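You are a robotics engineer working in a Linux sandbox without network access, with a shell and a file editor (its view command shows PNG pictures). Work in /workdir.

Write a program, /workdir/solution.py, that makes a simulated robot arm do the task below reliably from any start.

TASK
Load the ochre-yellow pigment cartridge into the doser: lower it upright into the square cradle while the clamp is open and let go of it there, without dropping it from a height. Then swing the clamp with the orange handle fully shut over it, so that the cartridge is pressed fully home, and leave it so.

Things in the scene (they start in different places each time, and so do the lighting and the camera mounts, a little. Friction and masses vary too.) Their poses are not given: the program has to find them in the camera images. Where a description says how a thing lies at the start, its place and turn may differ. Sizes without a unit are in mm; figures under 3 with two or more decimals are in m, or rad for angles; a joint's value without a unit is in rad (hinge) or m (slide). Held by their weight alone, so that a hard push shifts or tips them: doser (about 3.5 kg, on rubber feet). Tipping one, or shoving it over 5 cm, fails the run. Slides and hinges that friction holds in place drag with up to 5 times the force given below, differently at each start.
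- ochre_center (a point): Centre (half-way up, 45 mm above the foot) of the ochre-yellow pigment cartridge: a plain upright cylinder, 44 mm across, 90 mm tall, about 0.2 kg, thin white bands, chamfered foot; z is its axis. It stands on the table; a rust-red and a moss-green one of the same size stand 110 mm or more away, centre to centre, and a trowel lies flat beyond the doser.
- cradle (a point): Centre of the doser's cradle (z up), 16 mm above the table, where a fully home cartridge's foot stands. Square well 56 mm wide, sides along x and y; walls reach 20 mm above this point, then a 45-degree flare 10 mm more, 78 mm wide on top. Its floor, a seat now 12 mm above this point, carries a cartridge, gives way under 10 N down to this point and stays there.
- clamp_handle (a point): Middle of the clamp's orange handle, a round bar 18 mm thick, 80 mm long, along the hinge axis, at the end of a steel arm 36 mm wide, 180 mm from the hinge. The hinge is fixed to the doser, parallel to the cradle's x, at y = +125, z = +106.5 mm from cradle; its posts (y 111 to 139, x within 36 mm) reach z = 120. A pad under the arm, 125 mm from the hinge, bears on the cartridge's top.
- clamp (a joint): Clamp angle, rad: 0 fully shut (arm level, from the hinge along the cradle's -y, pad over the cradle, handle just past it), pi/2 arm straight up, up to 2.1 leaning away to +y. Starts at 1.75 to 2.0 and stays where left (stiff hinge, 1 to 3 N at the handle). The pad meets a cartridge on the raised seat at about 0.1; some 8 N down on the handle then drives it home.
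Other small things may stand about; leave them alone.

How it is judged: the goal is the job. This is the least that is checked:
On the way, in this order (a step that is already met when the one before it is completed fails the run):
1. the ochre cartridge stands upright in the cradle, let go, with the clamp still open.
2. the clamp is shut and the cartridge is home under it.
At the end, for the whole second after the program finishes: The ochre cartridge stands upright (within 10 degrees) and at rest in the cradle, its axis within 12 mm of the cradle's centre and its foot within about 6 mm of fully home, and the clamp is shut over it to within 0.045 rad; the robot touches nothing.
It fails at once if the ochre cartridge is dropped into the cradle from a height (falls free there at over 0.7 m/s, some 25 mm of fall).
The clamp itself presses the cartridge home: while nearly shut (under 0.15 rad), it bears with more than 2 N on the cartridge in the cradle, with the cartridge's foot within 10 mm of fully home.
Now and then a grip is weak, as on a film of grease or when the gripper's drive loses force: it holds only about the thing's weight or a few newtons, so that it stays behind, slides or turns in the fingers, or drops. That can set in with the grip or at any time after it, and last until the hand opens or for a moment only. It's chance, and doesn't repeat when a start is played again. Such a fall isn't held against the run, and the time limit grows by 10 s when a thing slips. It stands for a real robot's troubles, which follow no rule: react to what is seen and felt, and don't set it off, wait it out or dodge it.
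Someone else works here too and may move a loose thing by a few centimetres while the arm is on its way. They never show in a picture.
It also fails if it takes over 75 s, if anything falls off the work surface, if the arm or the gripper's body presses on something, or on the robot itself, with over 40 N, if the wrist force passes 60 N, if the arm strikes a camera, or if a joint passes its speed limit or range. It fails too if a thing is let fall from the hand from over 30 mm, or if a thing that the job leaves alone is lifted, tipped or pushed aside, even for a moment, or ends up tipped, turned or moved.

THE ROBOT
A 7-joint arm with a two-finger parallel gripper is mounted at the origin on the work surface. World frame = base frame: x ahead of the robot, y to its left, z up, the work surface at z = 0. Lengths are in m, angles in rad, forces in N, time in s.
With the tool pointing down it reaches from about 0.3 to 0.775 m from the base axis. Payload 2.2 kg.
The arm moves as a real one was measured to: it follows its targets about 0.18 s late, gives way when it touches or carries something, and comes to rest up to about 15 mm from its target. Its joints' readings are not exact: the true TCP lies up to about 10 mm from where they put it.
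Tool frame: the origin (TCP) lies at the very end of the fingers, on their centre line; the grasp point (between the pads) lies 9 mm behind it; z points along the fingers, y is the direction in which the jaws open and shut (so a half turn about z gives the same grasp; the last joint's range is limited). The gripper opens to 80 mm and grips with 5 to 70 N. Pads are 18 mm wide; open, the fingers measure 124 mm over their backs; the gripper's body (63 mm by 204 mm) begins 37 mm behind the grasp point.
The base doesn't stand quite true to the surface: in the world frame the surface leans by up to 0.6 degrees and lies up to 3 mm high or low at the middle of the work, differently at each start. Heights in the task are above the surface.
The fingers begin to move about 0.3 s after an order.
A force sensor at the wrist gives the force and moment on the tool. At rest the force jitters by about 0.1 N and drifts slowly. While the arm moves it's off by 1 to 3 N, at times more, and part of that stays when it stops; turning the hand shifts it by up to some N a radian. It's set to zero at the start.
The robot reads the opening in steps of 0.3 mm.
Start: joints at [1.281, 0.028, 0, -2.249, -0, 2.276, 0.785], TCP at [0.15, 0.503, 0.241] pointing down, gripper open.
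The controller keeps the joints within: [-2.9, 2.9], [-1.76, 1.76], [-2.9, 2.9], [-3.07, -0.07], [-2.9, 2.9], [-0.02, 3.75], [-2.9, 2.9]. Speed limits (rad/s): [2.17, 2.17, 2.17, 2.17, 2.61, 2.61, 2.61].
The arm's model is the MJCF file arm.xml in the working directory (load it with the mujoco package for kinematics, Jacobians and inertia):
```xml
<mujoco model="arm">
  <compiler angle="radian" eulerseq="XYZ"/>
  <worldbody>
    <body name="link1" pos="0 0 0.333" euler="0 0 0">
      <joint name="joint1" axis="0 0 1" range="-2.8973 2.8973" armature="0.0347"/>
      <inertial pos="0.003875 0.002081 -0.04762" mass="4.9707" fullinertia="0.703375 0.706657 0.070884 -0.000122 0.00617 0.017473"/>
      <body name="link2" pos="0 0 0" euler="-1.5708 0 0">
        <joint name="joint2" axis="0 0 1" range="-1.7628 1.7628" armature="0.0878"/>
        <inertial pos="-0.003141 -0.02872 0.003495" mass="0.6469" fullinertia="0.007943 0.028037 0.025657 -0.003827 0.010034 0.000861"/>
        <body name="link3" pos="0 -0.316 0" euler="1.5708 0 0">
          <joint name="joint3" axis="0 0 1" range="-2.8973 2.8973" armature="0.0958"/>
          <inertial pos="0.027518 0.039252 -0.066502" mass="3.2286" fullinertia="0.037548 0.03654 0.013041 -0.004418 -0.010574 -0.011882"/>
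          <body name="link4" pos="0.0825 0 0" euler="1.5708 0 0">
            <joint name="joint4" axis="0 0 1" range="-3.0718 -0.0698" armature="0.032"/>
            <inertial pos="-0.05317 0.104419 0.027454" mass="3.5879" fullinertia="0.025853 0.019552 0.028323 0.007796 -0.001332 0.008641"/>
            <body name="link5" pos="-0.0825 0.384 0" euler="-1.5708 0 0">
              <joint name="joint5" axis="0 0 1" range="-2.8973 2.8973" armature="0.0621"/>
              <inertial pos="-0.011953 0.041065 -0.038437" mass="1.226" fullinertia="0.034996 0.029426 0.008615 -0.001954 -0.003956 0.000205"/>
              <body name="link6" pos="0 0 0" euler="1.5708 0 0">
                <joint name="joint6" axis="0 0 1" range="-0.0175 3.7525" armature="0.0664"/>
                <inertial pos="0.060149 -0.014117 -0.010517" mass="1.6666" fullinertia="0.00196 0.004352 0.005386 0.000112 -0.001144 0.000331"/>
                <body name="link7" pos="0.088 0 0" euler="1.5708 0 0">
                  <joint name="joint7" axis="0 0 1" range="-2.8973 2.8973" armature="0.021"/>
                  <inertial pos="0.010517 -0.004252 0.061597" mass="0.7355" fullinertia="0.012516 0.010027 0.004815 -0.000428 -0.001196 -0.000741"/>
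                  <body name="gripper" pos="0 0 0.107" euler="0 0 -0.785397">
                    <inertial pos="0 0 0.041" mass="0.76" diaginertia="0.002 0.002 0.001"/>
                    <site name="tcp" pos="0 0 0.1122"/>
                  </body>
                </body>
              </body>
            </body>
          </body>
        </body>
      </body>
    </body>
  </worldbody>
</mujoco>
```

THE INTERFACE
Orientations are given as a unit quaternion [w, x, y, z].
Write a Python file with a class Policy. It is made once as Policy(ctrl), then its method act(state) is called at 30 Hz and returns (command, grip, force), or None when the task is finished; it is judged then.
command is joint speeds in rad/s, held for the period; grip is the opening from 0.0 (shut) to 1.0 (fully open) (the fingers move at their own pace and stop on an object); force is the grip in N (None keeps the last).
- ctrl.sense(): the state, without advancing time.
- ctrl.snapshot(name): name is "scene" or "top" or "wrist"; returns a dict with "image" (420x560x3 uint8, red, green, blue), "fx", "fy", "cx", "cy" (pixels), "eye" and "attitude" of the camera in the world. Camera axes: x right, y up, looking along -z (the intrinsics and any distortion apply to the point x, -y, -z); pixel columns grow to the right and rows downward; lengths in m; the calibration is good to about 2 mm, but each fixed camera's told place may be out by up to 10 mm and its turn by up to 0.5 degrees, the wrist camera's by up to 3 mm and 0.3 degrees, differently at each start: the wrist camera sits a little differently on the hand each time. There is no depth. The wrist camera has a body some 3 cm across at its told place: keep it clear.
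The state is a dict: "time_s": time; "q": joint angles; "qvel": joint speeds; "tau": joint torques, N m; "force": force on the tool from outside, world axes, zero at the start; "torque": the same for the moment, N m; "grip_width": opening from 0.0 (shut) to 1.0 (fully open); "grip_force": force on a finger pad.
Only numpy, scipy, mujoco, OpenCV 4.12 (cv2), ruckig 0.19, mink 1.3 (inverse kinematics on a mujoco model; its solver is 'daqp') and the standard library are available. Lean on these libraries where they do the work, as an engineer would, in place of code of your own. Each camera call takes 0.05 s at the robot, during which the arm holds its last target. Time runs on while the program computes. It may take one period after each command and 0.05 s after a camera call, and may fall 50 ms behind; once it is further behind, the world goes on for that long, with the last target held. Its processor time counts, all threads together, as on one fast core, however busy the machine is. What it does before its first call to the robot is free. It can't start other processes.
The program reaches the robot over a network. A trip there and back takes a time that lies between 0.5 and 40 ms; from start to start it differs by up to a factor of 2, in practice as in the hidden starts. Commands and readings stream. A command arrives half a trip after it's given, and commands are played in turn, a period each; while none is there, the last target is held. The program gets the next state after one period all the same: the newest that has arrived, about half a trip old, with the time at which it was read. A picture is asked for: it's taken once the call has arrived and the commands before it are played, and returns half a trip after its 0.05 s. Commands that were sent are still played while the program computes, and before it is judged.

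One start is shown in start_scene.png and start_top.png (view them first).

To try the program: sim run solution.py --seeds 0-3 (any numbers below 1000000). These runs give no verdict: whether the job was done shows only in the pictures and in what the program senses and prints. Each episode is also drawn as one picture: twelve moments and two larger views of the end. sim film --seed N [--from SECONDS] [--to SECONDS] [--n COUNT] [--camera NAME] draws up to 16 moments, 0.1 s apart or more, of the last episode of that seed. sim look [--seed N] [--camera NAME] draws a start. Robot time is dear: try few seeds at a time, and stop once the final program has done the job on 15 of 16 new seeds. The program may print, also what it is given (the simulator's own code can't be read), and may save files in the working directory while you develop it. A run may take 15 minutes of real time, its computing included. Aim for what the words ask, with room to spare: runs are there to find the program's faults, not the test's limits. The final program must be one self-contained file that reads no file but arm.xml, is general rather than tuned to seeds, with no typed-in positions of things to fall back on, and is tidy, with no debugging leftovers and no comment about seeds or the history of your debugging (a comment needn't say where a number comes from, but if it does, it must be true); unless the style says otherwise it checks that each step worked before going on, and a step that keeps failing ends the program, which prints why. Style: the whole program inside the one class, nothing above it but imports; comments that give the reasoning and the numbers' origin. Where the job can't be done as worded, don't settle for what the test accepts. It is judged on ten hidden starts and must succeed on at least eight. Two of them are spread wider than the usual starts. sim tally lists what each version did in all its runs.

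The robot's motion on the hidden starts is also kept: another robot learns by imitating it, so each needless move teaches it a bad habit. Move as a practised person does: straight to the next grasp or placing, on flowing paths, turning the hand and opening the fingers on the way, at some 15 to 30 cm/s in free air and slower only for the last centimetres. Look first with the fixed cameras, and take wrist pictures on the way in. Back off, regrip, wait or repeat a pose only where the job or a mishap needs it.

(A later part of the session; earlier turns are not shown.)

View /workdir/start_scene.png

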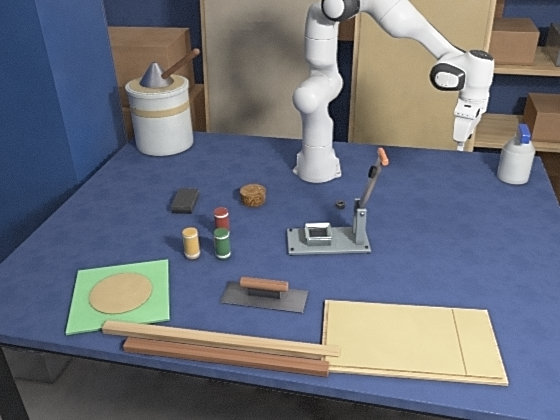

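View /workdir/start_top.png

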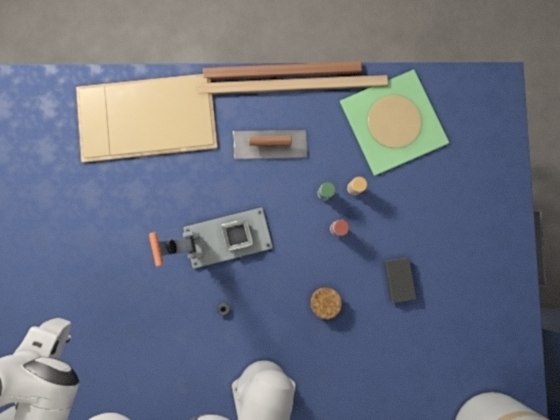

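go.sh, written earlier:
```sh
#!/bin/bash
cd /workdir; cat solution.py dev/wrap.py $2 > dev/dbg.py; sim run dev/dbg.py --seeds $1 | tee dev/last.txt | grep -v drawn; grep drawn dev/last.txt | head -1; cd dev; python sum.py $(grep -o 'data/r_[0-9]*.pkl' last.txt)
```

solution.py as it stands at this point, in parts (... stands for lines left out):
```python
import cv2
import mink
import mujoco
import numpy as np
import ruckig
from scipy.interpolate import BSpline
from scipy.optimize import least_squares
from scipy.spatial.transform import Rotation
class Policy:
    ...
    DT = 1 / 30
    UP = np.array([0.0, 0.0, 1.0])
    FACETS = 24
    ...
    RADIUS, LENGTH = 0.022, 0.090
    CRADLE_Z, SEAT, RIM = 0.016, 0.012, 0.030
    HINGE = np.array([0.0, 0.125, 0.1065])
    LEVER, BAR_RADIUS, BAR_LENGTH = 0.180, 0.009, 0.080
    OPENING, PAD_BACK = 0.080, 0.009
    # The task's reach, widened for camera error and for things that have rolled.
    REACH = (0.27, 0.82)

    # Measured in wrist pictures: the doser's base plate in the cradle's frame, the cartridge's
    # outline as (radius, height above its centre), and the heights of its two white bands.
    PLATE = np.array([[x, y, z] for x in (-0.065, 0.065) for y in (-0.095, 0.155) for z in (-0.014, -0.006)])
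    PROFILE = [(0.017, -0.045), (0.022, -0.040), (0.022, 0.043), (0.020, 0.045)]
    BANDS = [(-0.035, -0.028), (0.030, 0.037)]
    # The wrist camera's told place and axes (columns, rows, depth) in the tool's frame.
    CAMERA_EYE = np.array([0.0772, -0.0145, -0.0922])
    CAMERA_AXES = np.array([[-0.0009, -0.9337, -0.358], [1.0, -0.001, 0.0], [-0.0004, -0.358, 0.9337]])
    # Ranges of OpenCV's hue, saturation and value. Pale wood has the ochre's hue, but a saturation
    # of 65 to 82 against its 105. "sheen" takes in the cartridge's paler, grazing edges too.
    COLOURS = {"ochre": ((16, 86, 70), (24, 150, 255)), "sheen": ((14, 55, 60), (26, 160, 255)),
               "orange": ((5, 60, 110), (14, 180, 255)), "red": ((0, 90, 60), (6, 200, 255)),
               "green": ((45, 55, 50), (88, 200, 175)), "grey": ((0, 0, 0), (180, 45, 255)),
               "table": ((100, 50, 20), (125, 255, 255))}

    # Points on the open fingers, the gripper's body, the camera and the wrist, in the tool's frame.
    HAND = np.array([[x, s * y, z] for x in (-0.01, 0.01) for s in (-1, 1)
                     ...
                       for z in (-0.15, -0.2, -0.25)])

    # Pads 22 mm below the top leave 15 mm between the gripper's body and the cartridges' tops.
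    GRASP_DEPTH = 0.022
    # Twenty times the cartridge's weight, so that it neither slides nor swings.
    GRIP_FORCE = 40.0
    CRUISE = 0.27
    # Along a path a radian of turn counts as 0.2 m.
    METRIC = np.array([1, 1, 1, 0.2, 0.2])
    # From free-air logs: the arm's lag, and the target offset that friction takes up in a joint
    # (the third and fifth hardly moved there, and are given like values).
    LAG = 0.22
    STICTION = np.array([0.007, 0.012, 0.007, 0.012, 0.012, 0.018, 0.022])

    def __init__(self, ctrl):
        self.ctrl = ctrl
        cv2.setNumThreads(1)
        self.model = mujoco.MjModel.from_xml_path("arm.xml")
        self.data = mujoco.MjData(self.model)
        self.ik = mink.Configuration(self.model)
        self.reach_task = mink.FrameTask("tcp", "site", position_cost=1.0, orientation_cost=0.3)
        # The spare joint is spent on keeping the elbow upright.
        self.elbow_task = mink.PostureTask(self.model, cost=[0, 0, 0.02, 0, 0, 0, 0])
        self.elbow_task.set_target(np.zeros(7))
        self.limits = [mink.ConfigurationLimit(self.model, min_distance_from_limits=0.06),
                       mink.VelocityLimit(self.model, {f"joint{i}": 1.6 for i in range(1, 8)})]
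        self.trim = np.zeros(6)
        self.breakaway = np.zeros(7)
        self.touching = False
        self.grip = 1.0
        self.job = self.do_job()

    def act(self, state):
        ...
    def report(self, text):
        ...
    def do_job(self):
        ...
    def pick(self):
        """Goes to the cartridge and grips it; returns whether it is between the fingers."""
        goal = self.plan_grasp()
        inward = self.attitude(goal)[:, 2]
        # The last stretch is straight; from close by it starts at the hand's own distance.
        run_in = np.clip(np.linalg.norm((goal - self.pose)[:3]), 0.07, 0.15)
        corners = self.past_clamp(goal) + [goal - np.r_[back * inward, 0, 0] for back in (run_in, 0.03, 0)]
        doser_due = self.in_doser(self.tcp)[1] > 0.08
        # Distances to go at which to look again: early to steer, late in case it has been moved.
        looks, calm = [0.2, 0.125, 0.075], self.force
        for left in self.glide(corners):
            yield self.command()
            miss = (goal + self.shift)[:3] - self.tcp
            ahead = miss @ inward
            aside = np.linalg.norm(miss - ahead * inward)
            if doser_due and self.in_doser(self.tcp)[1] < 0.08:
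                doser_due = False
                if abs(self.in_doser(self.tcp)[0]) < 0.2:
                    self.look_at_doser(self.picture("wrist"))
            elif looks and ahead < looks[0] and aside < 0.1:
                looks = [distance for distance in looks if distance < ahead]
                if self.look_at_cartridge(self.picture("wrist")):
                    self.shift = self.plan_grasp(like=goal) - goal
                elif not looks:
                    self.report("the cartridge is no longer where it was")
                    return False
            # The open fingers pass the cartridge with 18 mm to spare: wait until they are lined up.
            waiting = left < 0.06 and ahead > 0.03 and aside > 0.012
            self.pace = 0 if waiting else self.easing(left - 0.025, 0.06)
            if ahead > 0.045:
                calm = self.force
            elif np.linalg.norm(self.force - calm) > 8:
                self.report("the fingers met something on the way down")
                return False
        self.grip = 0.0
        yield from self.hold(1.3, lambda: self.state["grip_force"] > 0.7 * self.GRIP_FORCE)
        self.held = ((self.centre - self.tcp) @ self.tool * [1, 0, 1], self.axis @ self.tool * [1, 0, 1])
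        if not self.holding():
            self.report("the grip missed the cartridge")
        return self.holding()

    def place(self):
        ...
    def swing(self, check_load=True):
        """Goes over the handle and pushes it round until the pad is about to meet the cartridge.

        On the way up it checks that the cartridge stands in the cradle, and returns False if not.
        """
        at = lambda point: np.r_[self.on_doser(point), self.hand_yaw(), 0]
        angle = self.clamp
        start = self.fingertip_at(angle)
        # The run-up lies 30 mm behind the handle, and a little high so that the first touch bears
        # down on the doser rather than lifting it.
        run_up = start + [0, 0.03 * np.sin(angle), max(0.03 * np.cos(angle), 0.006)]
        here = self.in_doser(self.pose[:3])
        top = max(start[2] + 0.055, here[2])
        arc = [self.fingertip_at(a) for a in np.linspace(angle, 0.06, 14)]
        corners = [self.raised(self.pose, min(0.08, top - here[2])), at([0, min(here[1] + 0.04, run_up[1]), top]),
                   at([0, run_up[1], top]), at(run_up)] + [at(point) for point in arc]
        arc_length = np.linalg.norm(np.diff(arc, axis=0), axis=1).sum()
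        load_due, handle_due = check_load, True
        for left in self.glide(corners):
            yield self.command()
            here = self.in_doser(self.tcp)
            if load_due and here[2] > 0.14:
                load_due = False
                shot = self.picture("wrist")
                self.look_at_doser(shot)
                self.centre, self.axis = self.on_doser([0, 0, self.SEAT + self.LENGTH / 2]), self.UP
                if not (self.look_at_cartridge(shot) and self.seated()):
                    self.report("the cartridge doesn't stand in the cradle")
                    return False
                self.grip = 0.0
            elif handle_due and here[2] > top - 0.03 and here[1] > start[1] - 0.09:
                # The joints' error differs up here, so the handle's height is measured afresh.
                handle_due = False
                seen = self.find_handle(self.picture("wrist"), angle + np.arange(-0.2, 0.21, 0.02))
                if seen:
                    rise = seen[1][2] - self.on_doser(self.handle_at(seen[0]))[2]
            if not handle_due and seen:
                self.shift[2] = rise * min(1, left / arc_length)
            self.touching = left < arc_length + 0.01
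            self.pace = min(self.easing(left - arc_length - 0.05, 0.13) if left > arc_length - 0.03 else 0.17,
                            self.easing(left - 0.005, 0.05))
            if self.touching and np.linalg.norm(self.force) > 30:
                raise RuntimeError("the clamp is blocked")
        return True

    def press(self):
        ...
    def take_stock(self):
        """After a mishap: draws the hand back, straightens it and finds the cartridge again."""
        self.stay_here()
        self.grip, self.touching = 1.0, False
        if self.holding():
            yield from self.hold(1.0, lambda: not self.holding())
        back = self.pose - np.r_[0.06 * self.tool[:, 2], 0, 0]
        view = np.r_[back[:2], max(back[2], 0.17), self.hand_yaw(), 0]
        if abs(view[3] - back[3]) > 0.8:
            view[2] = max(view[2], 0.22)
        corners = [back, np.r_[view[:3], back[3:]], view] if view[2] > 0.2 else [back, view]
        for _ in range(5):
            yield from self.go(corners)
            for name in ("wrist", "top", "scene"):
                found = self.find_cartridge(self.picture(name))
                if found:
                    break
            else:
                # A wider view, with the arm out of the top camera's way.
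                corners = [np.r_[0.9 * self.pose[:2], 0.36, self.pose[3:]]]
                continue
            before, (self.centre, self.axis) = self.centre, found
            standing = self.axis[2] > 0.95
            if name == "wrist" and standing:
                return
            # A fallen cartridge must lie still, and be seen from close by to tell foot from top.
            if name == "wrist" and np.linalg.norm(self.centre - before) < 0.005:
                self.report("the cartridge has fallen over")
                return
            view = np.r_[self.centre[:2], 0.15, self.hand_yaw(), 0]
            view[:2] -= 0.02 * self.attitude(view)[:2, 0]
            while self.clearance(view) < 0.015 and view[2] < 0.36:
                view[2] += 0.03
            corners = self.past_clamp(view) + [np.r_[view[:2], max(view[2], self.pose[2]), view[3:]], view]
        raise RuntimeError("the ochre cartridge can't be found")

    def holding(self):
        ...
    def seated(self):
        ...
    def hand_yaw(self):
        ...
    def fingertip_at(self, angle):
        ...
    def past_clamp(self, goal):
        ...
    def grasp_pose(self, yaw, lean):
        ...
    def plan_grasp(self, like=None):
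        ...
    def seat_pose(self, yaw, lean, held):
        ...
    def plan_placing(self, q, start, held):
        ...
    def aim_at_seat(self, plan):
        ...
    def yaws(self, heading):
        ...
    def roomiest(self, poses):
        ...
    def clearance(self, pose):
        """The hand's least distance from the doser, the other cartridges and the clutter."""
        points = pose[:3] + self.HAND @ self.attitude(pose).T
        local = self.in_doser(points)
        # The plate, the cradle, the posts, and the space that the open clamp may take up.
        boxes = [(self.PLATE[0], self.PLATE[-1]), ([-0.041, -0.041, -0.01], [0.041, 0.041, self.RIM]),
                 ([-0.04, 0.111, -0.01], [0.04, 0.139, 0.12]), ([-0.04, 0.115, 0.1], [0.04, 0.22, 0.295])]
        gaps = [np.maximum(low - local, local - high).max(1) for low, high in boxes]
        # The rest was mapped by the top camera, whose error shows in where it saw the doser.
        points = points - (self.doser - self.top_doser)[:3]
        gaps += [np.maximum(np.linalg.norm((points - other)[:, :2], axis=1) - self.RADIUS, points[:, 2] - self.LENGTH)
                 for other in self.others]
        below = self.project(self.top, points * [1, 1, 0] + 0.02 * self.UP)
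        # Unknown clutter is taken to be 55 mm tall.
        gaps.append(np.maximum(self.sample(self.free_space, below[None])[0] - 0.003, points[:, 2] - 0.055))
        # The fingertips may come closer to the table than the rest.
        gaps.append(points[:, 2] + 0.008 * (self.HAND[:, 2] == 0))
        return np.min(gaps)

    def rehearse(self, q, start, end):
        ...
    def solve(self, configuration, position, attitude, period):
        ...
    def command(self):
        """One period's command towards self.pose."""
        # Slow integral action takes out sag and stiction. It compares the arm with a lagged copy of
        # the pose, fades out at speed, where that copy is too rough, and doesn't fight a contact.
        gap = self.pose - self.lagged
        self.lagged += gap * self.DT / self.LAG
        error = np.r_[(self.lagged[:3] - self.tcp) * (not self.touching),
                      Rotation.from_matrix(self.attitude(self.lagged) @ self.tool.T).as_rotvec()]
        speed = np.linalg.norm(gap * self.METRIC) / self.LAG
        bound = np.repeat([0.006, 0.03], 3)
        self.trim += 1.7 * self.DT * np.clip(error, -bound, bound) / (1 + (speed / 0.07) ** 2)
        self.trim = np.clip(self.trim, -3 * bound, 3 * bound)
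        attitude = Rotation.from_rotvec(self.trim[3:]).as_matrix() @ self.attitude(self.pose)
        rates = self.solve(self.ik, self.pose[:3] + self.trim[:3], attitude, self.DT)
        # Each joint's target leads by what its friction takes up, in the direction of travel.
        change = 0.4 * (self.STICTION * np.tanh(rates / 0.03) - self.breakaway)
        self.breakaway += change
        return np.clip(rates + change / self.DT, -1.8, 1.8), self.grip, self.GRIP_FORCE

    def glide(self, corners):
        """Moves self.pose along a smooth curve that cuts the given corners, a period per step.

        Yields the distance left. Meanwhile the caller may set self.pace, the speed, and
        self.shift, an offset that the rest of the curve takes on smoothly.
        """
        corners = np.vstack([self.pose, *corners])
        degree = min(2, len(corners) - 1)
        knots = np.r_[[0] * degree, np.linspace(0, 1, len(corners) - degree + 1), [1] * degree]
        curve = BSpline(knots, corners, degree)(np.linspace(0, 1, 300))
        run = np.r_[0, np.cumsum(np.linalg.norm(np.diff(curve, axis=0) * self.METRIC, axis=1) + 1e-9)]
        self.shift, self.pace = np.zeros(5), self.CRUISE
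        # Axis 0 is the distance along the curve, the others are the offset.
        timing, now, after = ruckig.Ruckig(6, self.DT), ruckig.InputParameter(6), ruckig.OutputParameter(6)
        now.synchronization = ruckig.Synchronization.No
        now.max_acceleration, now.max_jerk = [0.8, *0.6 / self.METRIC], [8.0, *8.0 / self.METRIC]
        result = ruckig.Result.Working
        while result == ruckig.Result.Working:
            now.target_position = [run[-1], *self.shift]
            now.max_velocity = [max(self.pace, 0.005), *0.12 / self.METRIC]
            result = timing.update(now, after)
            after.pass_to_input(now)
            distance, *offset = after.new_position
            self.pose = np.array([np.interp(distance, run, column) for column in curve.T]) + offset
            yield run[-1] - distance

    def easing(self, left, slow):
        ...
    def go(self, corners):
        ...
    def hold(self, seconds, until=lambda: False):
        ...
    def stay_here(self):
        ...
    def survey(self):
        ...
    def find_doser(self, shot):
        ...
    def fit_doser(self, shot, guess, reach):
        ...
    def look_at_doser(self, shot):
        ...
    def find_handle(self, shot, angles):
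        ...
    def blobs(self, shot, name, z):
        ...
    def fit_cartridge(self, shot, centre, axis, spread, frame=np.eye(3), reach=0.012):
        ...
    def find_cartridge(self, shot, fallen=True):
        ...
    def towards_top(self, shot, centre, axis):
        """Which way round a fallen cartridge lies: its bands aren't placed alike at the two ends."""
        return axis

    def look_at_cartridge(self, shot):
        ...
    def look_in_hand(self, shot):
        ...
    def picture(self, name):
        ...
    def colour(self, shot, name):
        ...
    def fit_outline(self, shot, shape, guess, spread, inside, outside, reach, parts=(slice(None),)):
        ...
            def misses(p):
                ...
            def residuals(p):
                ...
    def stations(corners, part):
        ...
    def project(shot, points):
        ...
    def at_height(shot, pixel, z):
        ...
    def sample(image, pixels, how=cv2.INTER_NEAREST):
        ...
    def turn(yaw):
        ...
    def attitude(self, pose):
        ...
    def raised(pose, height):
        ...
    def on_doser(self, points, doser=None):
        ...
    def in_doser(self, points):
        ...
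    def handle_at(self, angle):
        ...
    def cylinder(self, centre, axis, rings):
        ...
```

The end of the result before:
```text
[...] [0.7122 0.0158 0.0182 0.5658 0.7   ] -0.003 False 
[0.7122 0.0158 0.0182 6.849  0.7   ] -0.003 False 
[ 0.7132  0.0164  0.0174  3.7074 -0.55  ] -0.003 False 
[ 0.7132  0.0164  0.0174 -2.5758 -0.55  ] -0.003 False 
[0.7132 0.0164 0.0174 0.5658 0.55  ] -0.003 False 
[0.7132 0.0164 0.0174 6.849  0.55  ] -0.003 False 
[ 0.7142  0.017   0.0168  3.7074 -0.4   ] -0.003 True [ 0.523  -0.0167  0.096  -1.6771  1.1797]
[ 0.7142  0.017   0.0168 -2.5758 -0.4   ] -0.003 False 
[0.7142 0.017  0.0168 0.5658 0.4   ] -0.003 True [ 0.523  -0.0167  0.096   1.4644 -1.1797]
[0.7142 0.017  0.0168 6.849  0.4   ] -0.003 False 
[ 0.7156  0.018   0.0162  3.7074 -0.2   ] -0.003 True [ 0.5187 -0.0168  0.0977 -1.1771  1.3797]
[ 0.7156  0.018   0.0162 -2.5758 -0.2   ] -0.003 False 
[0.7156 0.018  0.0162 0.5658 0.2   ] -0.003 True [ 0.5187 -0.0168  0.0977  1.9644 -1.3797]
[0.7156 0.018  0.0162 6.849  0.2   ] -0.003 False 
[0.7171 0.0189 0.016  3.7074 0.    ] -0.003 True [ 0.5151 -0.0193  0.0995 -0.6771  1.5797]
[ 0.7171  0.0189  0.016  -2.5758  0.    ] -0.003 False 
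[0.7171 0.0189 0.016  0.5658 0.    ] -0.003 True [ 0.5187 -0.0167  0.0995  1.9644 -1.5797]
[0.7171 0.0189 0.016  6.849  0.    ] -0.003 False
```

```bash
cd /workdir; python - <<'E'
s=open('solution.py').read()
def rep(a,b):
    global s
    assert s.count(a)==1,(s.count(a),a); s=s.replace(a,b)
rep("BANDS = [(-0.035, -0.028), (0.030, 0.037)]","BANDS = [(-0.036, -0.0275), (0.0335, 0.039)]")
rep("PROFILE = [(0.017, -0.045), (0.022, -0.040), (0.022, 0.043), (0.020, 0.045)]","PROFILE = [(0.018, -0.045), (0.022, -0.041), (0.022, 0.043), (0.020, 0.045)]")
rep("((14, 55, 60), (26, 160, 255))","((14, 55, 35), (26, 170, 255))")
rep('''        return axis

''','''        sight = shot["eye"] - centre
        facing = sight - axis * (sight @ axis)
        facing *= self.RADIUS / np.linalg.norm(facing)
        heights = np.concatenate([np.linspace(*band, 12) for band in self.BANDS])[:, None]
        ochre = self.colour(shot, "sheen")
        on_bands = lambda way: self.sample(ochre, self.project(shot, centre + facing + heights * way)[None]).mean()
        return min(axis, -axis, key=on_bands)

''')
a=s.index("        inward = self.attitude(goal)[:, 2]\n        # The last"); b=s.index("        doser_due = self.in_doser")
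s=s[:a]+'''        # The last stretch is straight down; from close by it starts at the hand's own height.
        above = self.raised(goal, np.clip(np.linalg.norm((goal - self.pose)[:3]), 0.07, 0.15))
        corners = self.past_clamp(goal) + [above]
        if goal[4]:
            # A large turn is made high up and allowed to settle.
            yield from self.go(corners)
            corners = []
'''+s[b:]
rep('''        for left in self.glide(corners):
            yield self.command()
            miss = (goal + self.shift)[:3] - self.tcp
            ahead = miss @ inward
            aside = np.linalg.norm(miss - ahead * inward)
''','''        for left in self.glide(corners + [self.raised(goal, 0.03), goal]):
            yield self.command()
            miss = self.tcp - (goal + self.shift)[:3]
            ahead, aside = miss[2], np.linalg.norm(miss[:2])
''')
rep('''        back = self.pose - np.r_[0.06 * self.tool[:, 2], 0, 0]
        view = np.r_[back[:2], max(back[2], 0.17), self.hand_yaw(), 0]
        if abs(view[3] - back[3]) > 0.8:
            view[2] = max(view[2], 0.22)
        corners = [back, np.r_[view[:3], back[3:]], view] if view[2] > 0.2 else [back, view]
''','''        # The hand turns only once its fingers are above the cartridges.
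        clear = np.r_[self.pose[:2], max(self.pose[2] + 0.02, 0.18), self.pose[3:]]
        corners = [self.raised(clear, -0.02), clear, np.r_[clear[:3], self.hand_yaw(), 0]]
''')
rep('''        # Unknown clutter is taken to be 55 mm tall.
        gaps.append(np.maximum(self.sample(self.free_space, below[None])[0] - 0.003, points[:, 2] - 0.055))
        # The fingertips may come closer to the table than the rest.
        gaps.append(points[:, 2] + 0.008 * (self.HAND[:, 2] == 0))
''','''        # Unknown clutter is taken to be 50 mm tall. The fingers go where the cartridge is in any case.
        clutter = np.maximum(self.sample(self.free_space, below[None])[0] - 0.003, points[:, 2] - 0.05)
        gaps.append(np.where(self.HAND[:, 2] > -0.04, np.inf, np.minimum(clutter, points[:, 2])))
''')
rep('''            now.max_velocity = [max(self.pace, 0.005), *0.12 / self.METRIC]
''','''            # Where the wrist must swing round fast, the pace drops to keep the joints near 1 rad/s.
            joint_pace = max(now.current_velocity[0], 0.05) / max(np.abs(self.rates).max(), 0.1)
            now.max_velocity = [max(min(self.pace, joint_pace), 0.005), *0.12 / self.METRIC]
''')
rep("        rates = self.solve(self.ik,","        rates = self.rates = self.solve(self.ik,")
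rep("        self.breakaway = np.zeros(7)\n","        self.rates = np.zeros(7)\n        self.breakaway = np.zeros(7)\n")
rep('''    # Along a path a radian of turn counts as 0.2 m.
    METRIC = np.array([1, 1, 1, 0.2, 0.2])''','''    # Along a path a radian of yaw counts as 0.2 m, and one of lean, which swings the arm, as 0.3 m.
    METRIC = np.array([1, 1, 1, 0.2, 0.3])''')
rep("# Distances to go at which to look again","# Heights at which to look again")
open('solution.py','w').write(s)
E
dev/go.sh 7-14
```

```text
seed 7: ran (16.98 s)
  peaks (forces smoothed over 0.04 s; joint_speed as a share of its limit): {'wrist_N': 24.27, 'joint_speed': 0.35}
  printed:
    15.6 s: the cartridge is home and the clamp is shut
    data/r_1799215137595549015.pkl
seed 8: ran (16.66 s)
  peaks (forces smoothed over 0.04 s; joint_speed as a share of its limit): {'wrist_N': 23.39, 'joint_speed': 0.32}; upsets: ['ochre was moved 16 mm at 3.8 s']
  printed:
    15.3 s: the cartridge is home and the clamp is shut
    data/r_1799215139433212873.pkl
seed 9: ran (17.14 s)
  peaks (forces smoothed over 0.04 s; joint_speed as a share of its limit): {'wrist_N': 30.75, 'joint_speed': 0.34}; upsets: ['ochre was moved 22 mm at 3.6 s']
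  printed:
    15.8 s: the cartridge is home and the clamp is shut
    data/r_1799215141086907167.pkl
seed 10: ran (16.9 s)
  peaks (forces smoothed over 0.04 s; joint_speed as a share of its limit): {'wrist_N': 27.55, 'joint_speed': 0.42}
  printed:
    15.5 s: the cartridge is home and the clamp is shut
    data/r_1799215137442917007.pkl
seed 11: ran (17.43 s)
  peaks (forces smoothed over 0.04 s; joint_speed as a share of its limit): {'wrist_N': 30.36, 'joint_speed': 0.35}
  printed:
    16.1 s: the cartridge is home and the clamp is shut
    data/r_1799215160437721952.pkl
seed 12: ran (17.37 s)
  peaks (forces smoothed over 0.04 s; joint_speed as a share of its limit): {'wrist_N': 23.85, 'joint_speed': 0.34}
  printed:
    16.0 s: the cartridge is home and the clamp is shut
    data/r_1799215155085083506.pkl
seed 13: ran (18.04 s)
  peaks (forces smoothed over 0.04 s; joint_speed as a share of its limit): {'wrist_N': 24.78, 'joint_speed': 0.34}; upsets: ['ochre was moved 32 mm at 3.1 s']
  printed:
    16.7 s: the cartridge is home and the clamp is shut
    data/r_1799215158805941951.pkl
seed 14: ran (16.67 s)
  peaks (forces smoothed over 0.04 s; joint_speed as a share of its limit): {'wrist_N': 23.11, 'joint_speed': 0.35}
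  printed:
    15.3 s: the cartridge is home and the clamp is shut
    data/r_1799215159194430700.pkl
8 run
seed 7 drawn, picture: /workdir/pics/film_27_7.png
data/r_1799215137595549015.pkl T 15.6 pics 10 cpu 0.032 yaw -0.13 [0.5176 0.0591]
    0.0 pick       end [  37.1 -315.7   51.5] Fmin [-1.4 -2.7 -1.8] Fmax [1.8 1.5 1.3]  
    5.4 place      end [ 1.  -1.8 76.2] Fmin [-2.1 -1.9 -4. ] Fmax [1.5 1.6 7.1] gmin 40 
    9.1 swing      end [  1.5 -43.6 129. ] Fmin [-2.7 -2.  -2.1] Fmax [2.8 5.2 5.2] mid F [-2.   2.5  0.1] 
   13.9 press      end [ 10.  -42.6 168. ] Fmin [-7.1 -0.9 -1.5] Fmax [ 0.3  2.3 23.8]  zmin 114.5
   15.6            end [ 10.2 -42.6 173.3] Fmin [ 0.2 -0.5  0.8] Fmax [ 0.2 -0.5  0.8]  
  held [(6.0, [2.0, -1.0, 17.0], [0.01, -0.0]), (7.1, [2.0, -1.0, 17.0], [0.0, 0.0]), (7.4, [2.0, -1.0, 17.0], [0.0, -0.0])]
  sup d0.14 d0.90 h0.61 c1.00 c0.91 c0.92 c0.79 c0.81 c0.81 c0.76 c0.75 d0.86 c0.88 d0.81 c0.84 d0.88 c0.82 c0.83 h0.75 h0.64
  handle [[1.904, -0.002, 0.0, -0.001], [1.9, 0.003, -0.0, 0.001], [-0.008, -0.005, 0.0, -0.0]]
data/r_1799215139433212873.pkl T 15.3 pics 11 cpu 0.036 yaw 0.21 [0.5135 0.0003]
    0.0 pick       end [  14.4 -188.6   42.2] Fmin [-1.6 -2.6 -1.7] Fmax [2.4 2.1 1.5]  
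    6.0 place      end [-0.4 -1.2 76.1] Fmin [-1.6 -2.  -4.1] Fmax [1.8 3.  7.5] gmin 40 
    9.1 swing      end [ -1.3 -49.8 128. ] Fmin [-2.7 -1.5 -3.6] Fmax [1.9 4.9 5. ] mid F [ 0.2  2.  -0.2] 
   13.7 press      end [  7.1 -53.2 165.2] Fmin [-6.8 -1.2 -2.3] Fmax [ 1.7  1.5 22.8]  zmin 114.6
   15.3            end [  7.2 -53.2 171. ] Fmin [1.1 0.4 0.2] Fmax [1.1 0.4 0.2]  
  held [(6.5, [1.0, -0.0, 17.0], [0.01, -0.01]), (7.2, [1.0, -0.0, 17.0], [0.02, -0.02]), (7.5, [1.0, -0.0, 17.0], [0.02, -0.02])]
  sup d0.95 h0.66 c1.00 c0.43 d0.86 c0.85 c0.89 c0.87 c0.87 c0.86 c0.86 c0.77 d0.98 c0.79 d0.82 c0.69 d0.90 c0.68 c0.67 h0.61 h0.81
  handle [[1.803, 0.001, 0.0, -0.0], [1.817, 0.003, 0.0, -0.001], [-0.002, -0.004, 0.002, 0.0]]
data/r_1799215141086907167.pkl T 15.8 pics 11 cpu 0.033 yaw 0.20 [ 0.4393 -0.0314]
    0.0 pick       end [   9.7 -155.4   41.6] Fmin [-1.4 -1.7 -1.8] Fmax [1.1 1.5 2.2]  
    5.8 place      end [-1.8 -1.7 72.8] Fmin [-3.5 -1.3 -4.9] Fmax [2.6 2.6 6.6] gmin 40 
    9.1 swing      end [ -4.4 -34.6 125.5] Fmin [-6.1 -1.2 -2.2] Fmax [0.9 8.6 7.4] mid F [-3.   6.   1.6] 
   13.9 press      end [  4.1 -37.9 160.6] Fmin [-8.5 -0.3 -2.1] Fmax [ 0.1  8.9 29.5]  zmin 111.3
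   15.8            end [  4.3 -38.  166. ] Fmin [-0.5 -0.3  1.9] Fmax [-0.5 -0.3  1.9]  
  held [(6.4, [1.0, 2.0, 16.0], [0.01, -0.0]), (6.9, [1.0, 2.0, 16.0], [0.01, -0.0]), (7.3, [1.0, 2.0, 16.0], [0.01, -0.0])]
  sup d0.18 d0.94 h0.95 c0.93 d0.85 c0.81 c0.81 c0.79 c0.87 c0.86 c0.89 c0.75 d0.85 c0.75 d0.80 c0.72 d0.91 c0.71 c0.75 h0.65 h0.98
  handle [[1.968, 0.002, 0.0, -0.0], [1.975, 0.007, 0.001, -0.001], [-0.005, -0.003, 0.001, 0.0]]
data/r_1799215137442917007.pkl T 15.5 pics 11 cpu 0.030 yaw -0.17 [ 0.4566 -0.0718]
    0.0 pick       end [ 190.6 -143.9   44.1] Fmin [-1.8 -1.8 -1.5] Fmax [1.6 1.4 1.8]  
    5.9 place      end [ 2.1 -0.2 77.2] Fmin [-1.6 -1.5 -5.1] Fmax [1.9 3.4 5.6] gmin 40 
    9.2 swing      end [ -1.4 -35.6 130.7] Fmin [-4.1 -2.5 -2.5] Fmax [ 1.8 10.1  5. ] mid F [-2.9  3.5 -0.1] 
   13.8 press      end [  7.7 -36.1 167.6] Fmin [-8.7 -0.4 -2.3] Fmax [ 0.7  9.2 26. ]  zmin 115.3
   15.5            end [  7.8 -36.1 172.9] Fmin [0.7 0.1 0.6] Fmax [0.7 0.1 0.6]  
  held [(6.5, [3.0, -1.0, 18.0], [0.02, -0.01]), (7.3, [2.0, -1.0, 18.0], [0.02, -0.01]), (7.7, [3.0, -1.0, 17.0], [0.02, -0.02])]
  sup d0.18 d0.93 h0.82 c0.96 d0.82 c0.87 c0.86 c0.89 c0.89 c0.90 c0.90 c0.80 d0.89 c0.76 d0.77 c0.70 d0.90 c0.82 c0.83 h0.86 h0.93
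  handle [[1.828, 0.002, -0.001, -0.0], [1.835, 0.006, -0.001, 0.0], [0.002, -0.002, 0.002, -0.0]]
data/r_1799215160437721952.pkl T 16.1 pics 11 cpu 0.046 yaw -0.25 [ 0.4612 -0.0373]
    0.0 pick       end [ 179.3 -188.1   38.8] Fmin [-1.6 -1.4 -1.7] Fmax [1.8 1.7 2. ]  
    5.9 place      end [ 0.9 -0.3 75. ] Fmin [-2.7 -2.  -4.5] Fmax [2.2 1.9 7.2] gmin 12 
    9.5 swing      end [  1.  -32.9 128.6] Fmin [-5.1 -1.5 -2.9] Fmax [ 1.7 10.7  7.3] mid F [-3.2  6.3 -1.7] 
   14.2 press      end [  9.2 -32.7 159.5] Fmin [-9.9 -0.9 -1.3] Fmax [ 1.7  9.4 29.5]  zmin 111.8
   16.1            end [  9.7 -32.6 165.3] Fmin [0.8 0.2 1.6] Fmax [0.8 0.2 1.6]  
  held [(6.5, [2.0, 1.0, 15.0], [0.03, -0.0]), (7.4, [3.0, 1.0, 15.0], [0.02, -0.0]), (7.8, [2.0, 1.0, 15.0], [0.02, -0.0])]
  sup d0.13 d0.96 h0.47 c0.96 c0.37 d0.26 d0.84 c0.87 c0.86 c0.86 c0.86 c0.86 c0.84 c0.88 d0.75 c0.89 d0.69 c0.66 d0.72 c0.69 c0.69 h0.54 h0.69
  handle [[1.9, -0.0, -0.0, -0.001], [1.947, -0.001, -0.004, -0.011], [-0.009, -0.004, 0.003, -0.0]]
data/r_1799215155085083506.pkl T 16.0 pics 10 cpu 0.042 yaw -0.16 [0.5523 0.1051]
    0.0 pick       end [  46.9 -344.2   51.9] Fmin [-1.8 -2.  -1.7] Fmax [2.3 1.4 1.6]  
    5.3 place      end [-1.4 -0.1 72.8] Fmin [-2.5 -1.6 -4.5] Fmax [1.  1.8 5.6] gmin 40 
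    9.2 swing      end [  4.2 -43.4 130.3] Fmin [-3.6 -1.7 -2.1] Fmax [2.1 4.8 5.4] mid F [-3.   3.3  1.8] 
   14.2 press      end [ 12.6 -42.1 168.4] Fmin [-6.2 -2.  -2.1] Fmax [ 0.7  0.6 23.6]  zmin 114.1
   16.0            end [ 12.9 -42.  174. ] Fmin [1.  0.4 1.1] Fmax [1.  0.4 1.1]  
  held [(5.9, [2.0, 1.0, 16.0], [0.02, -0.02]), (7.0, [2.0, 1.0, 15.0], [0.02, -0.02]), (7.2, [2.0, 1.0, 15.0], [0.02, -0.02])]
  sup d0.91 h0.64 c0.83 c0.88 c0.87 c0.73 c0.71 c0.82 c0.82 c0.76 d0.85 c0.71 d0.81 c0.71 d0.86 c0.78 c0.77 h0.64 h0.72
  handle [[1.993, -0.002, -0.0, -0.001], [2.007, 0.002, -0.001, -0.001], [-0.006, -0.005, 0.002, -0.0]]
data/r_1799215158805941951.pkl T 16.7 pics 10 cpu 0.046 yaw -0.11 [0.5516 0.1094]
    0.0 pick       end [  33.1 -435.8   50.9] Fmin [-1.7 -1.6 -1.8] Fmax [2.3 1.9 1.5]  
    5.6 place      end [-0.6  1.  74.8] Fmin [-2.3 -1.8 -3.9] Fmax [1.7 2.3 6. ] gmin 40 
    9.7 swing      end [  2.5 -38.8 132.2] Fmin [-4.5 -1.5 -2.8] Fmax [1.8 7.4 4.4] mid F [-3.5  5.2  2.2] 
   14.6 press      end [ 10.9 -37.1 168.7] Fmin [-6.4 -0.9 -2.3] Fmax [ 0.7  3.7 24.6]  zmin 112.0
   16.7            end [ 11.  -37.1 173.8] Fmin [ 0.9 -0.   2.2] Fmax [ 0.9 -0.   2.2]  
  held [(6.2, [0.0, 2.0, 19.0], [0.01, 0.01]), (7.6, [0.0, 2.0, 19.0], [0.01, 0.01]), (7.8, [0.0, 2.0, 19.0], [0.01, 0.01])]
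  sup d0.20 d0.29 d0.00 d0.89 h0.71 c0.87 c0.12 c0.81 c0.79 c0.81 c0.83 c0.81 c0.66 d0.85 c0.63 d0.81 c0.59 d0.91 c0.85 c0.83 h0.73 h0.81
  handle [[2.008, 0.001, -0.0, -0.001], [2.003, 0.005, -0.0, 0.001], [-0.004, -0.004, 0.0, -0.0]]
data/r_1799215159194430700.pkl T 15.3 pics 10 cpu 0.041 yaw 0.25 [0.6502 0.0647]
    0.0 pick       end [-188.4 -170.4   50.2] Fmin [-1.6 -2.  -1.8] Fmax [1.7 2.3 1.4]  
    5.0 place      end [-0.2 -0.7 76.1] Fmin [-1.9 -1.5 -4.6] Fmax [2.5 2.2 6.1] gmin 40 
    8.5 swing      end [  0.7 -30.5 129.9] Fmin [-4.9 -1.3 -1.9] Fmax [1.6 8.2 7.3] mid F [-1.7  5.4  3. ] 
   13.3 press      end [  7.9 -32.5 173.7] Fmin [-5.9 -1.1 -1.5] Fmax [ 1.5  7.3 22.6]  zmin 113.4
   15.3            end [  7.9 -32.5 179. ] Fmin [1.1 0.7 0.8] Fmax [1.1 0.7 0.8]  
  held [(5.6, [2.0, 2.0, 17.0], [0.02, -0.01]), (6.4, [2.0, 2.0, 17.0], [0.02, -0.01]), (6.9, [2.0, 2.0, 17.0], [0.02, -0.01])]
  sup d0.16 d0.20 d0.91 h0.84 c1.00 c0.81 c0.81 c0.77 c0.78 c0.84 c0.80 c0.65 d0.72 c0.68 d0.82 c0.72 d0.88 c0.81 c0.81 h0.76 h0.79
  handle [[1.908, 0.003, 0.001, 0.001], [1.923, 0.003, 0.0, -0.001], [0.001, -0.005, 0.002, -0.0]]
```

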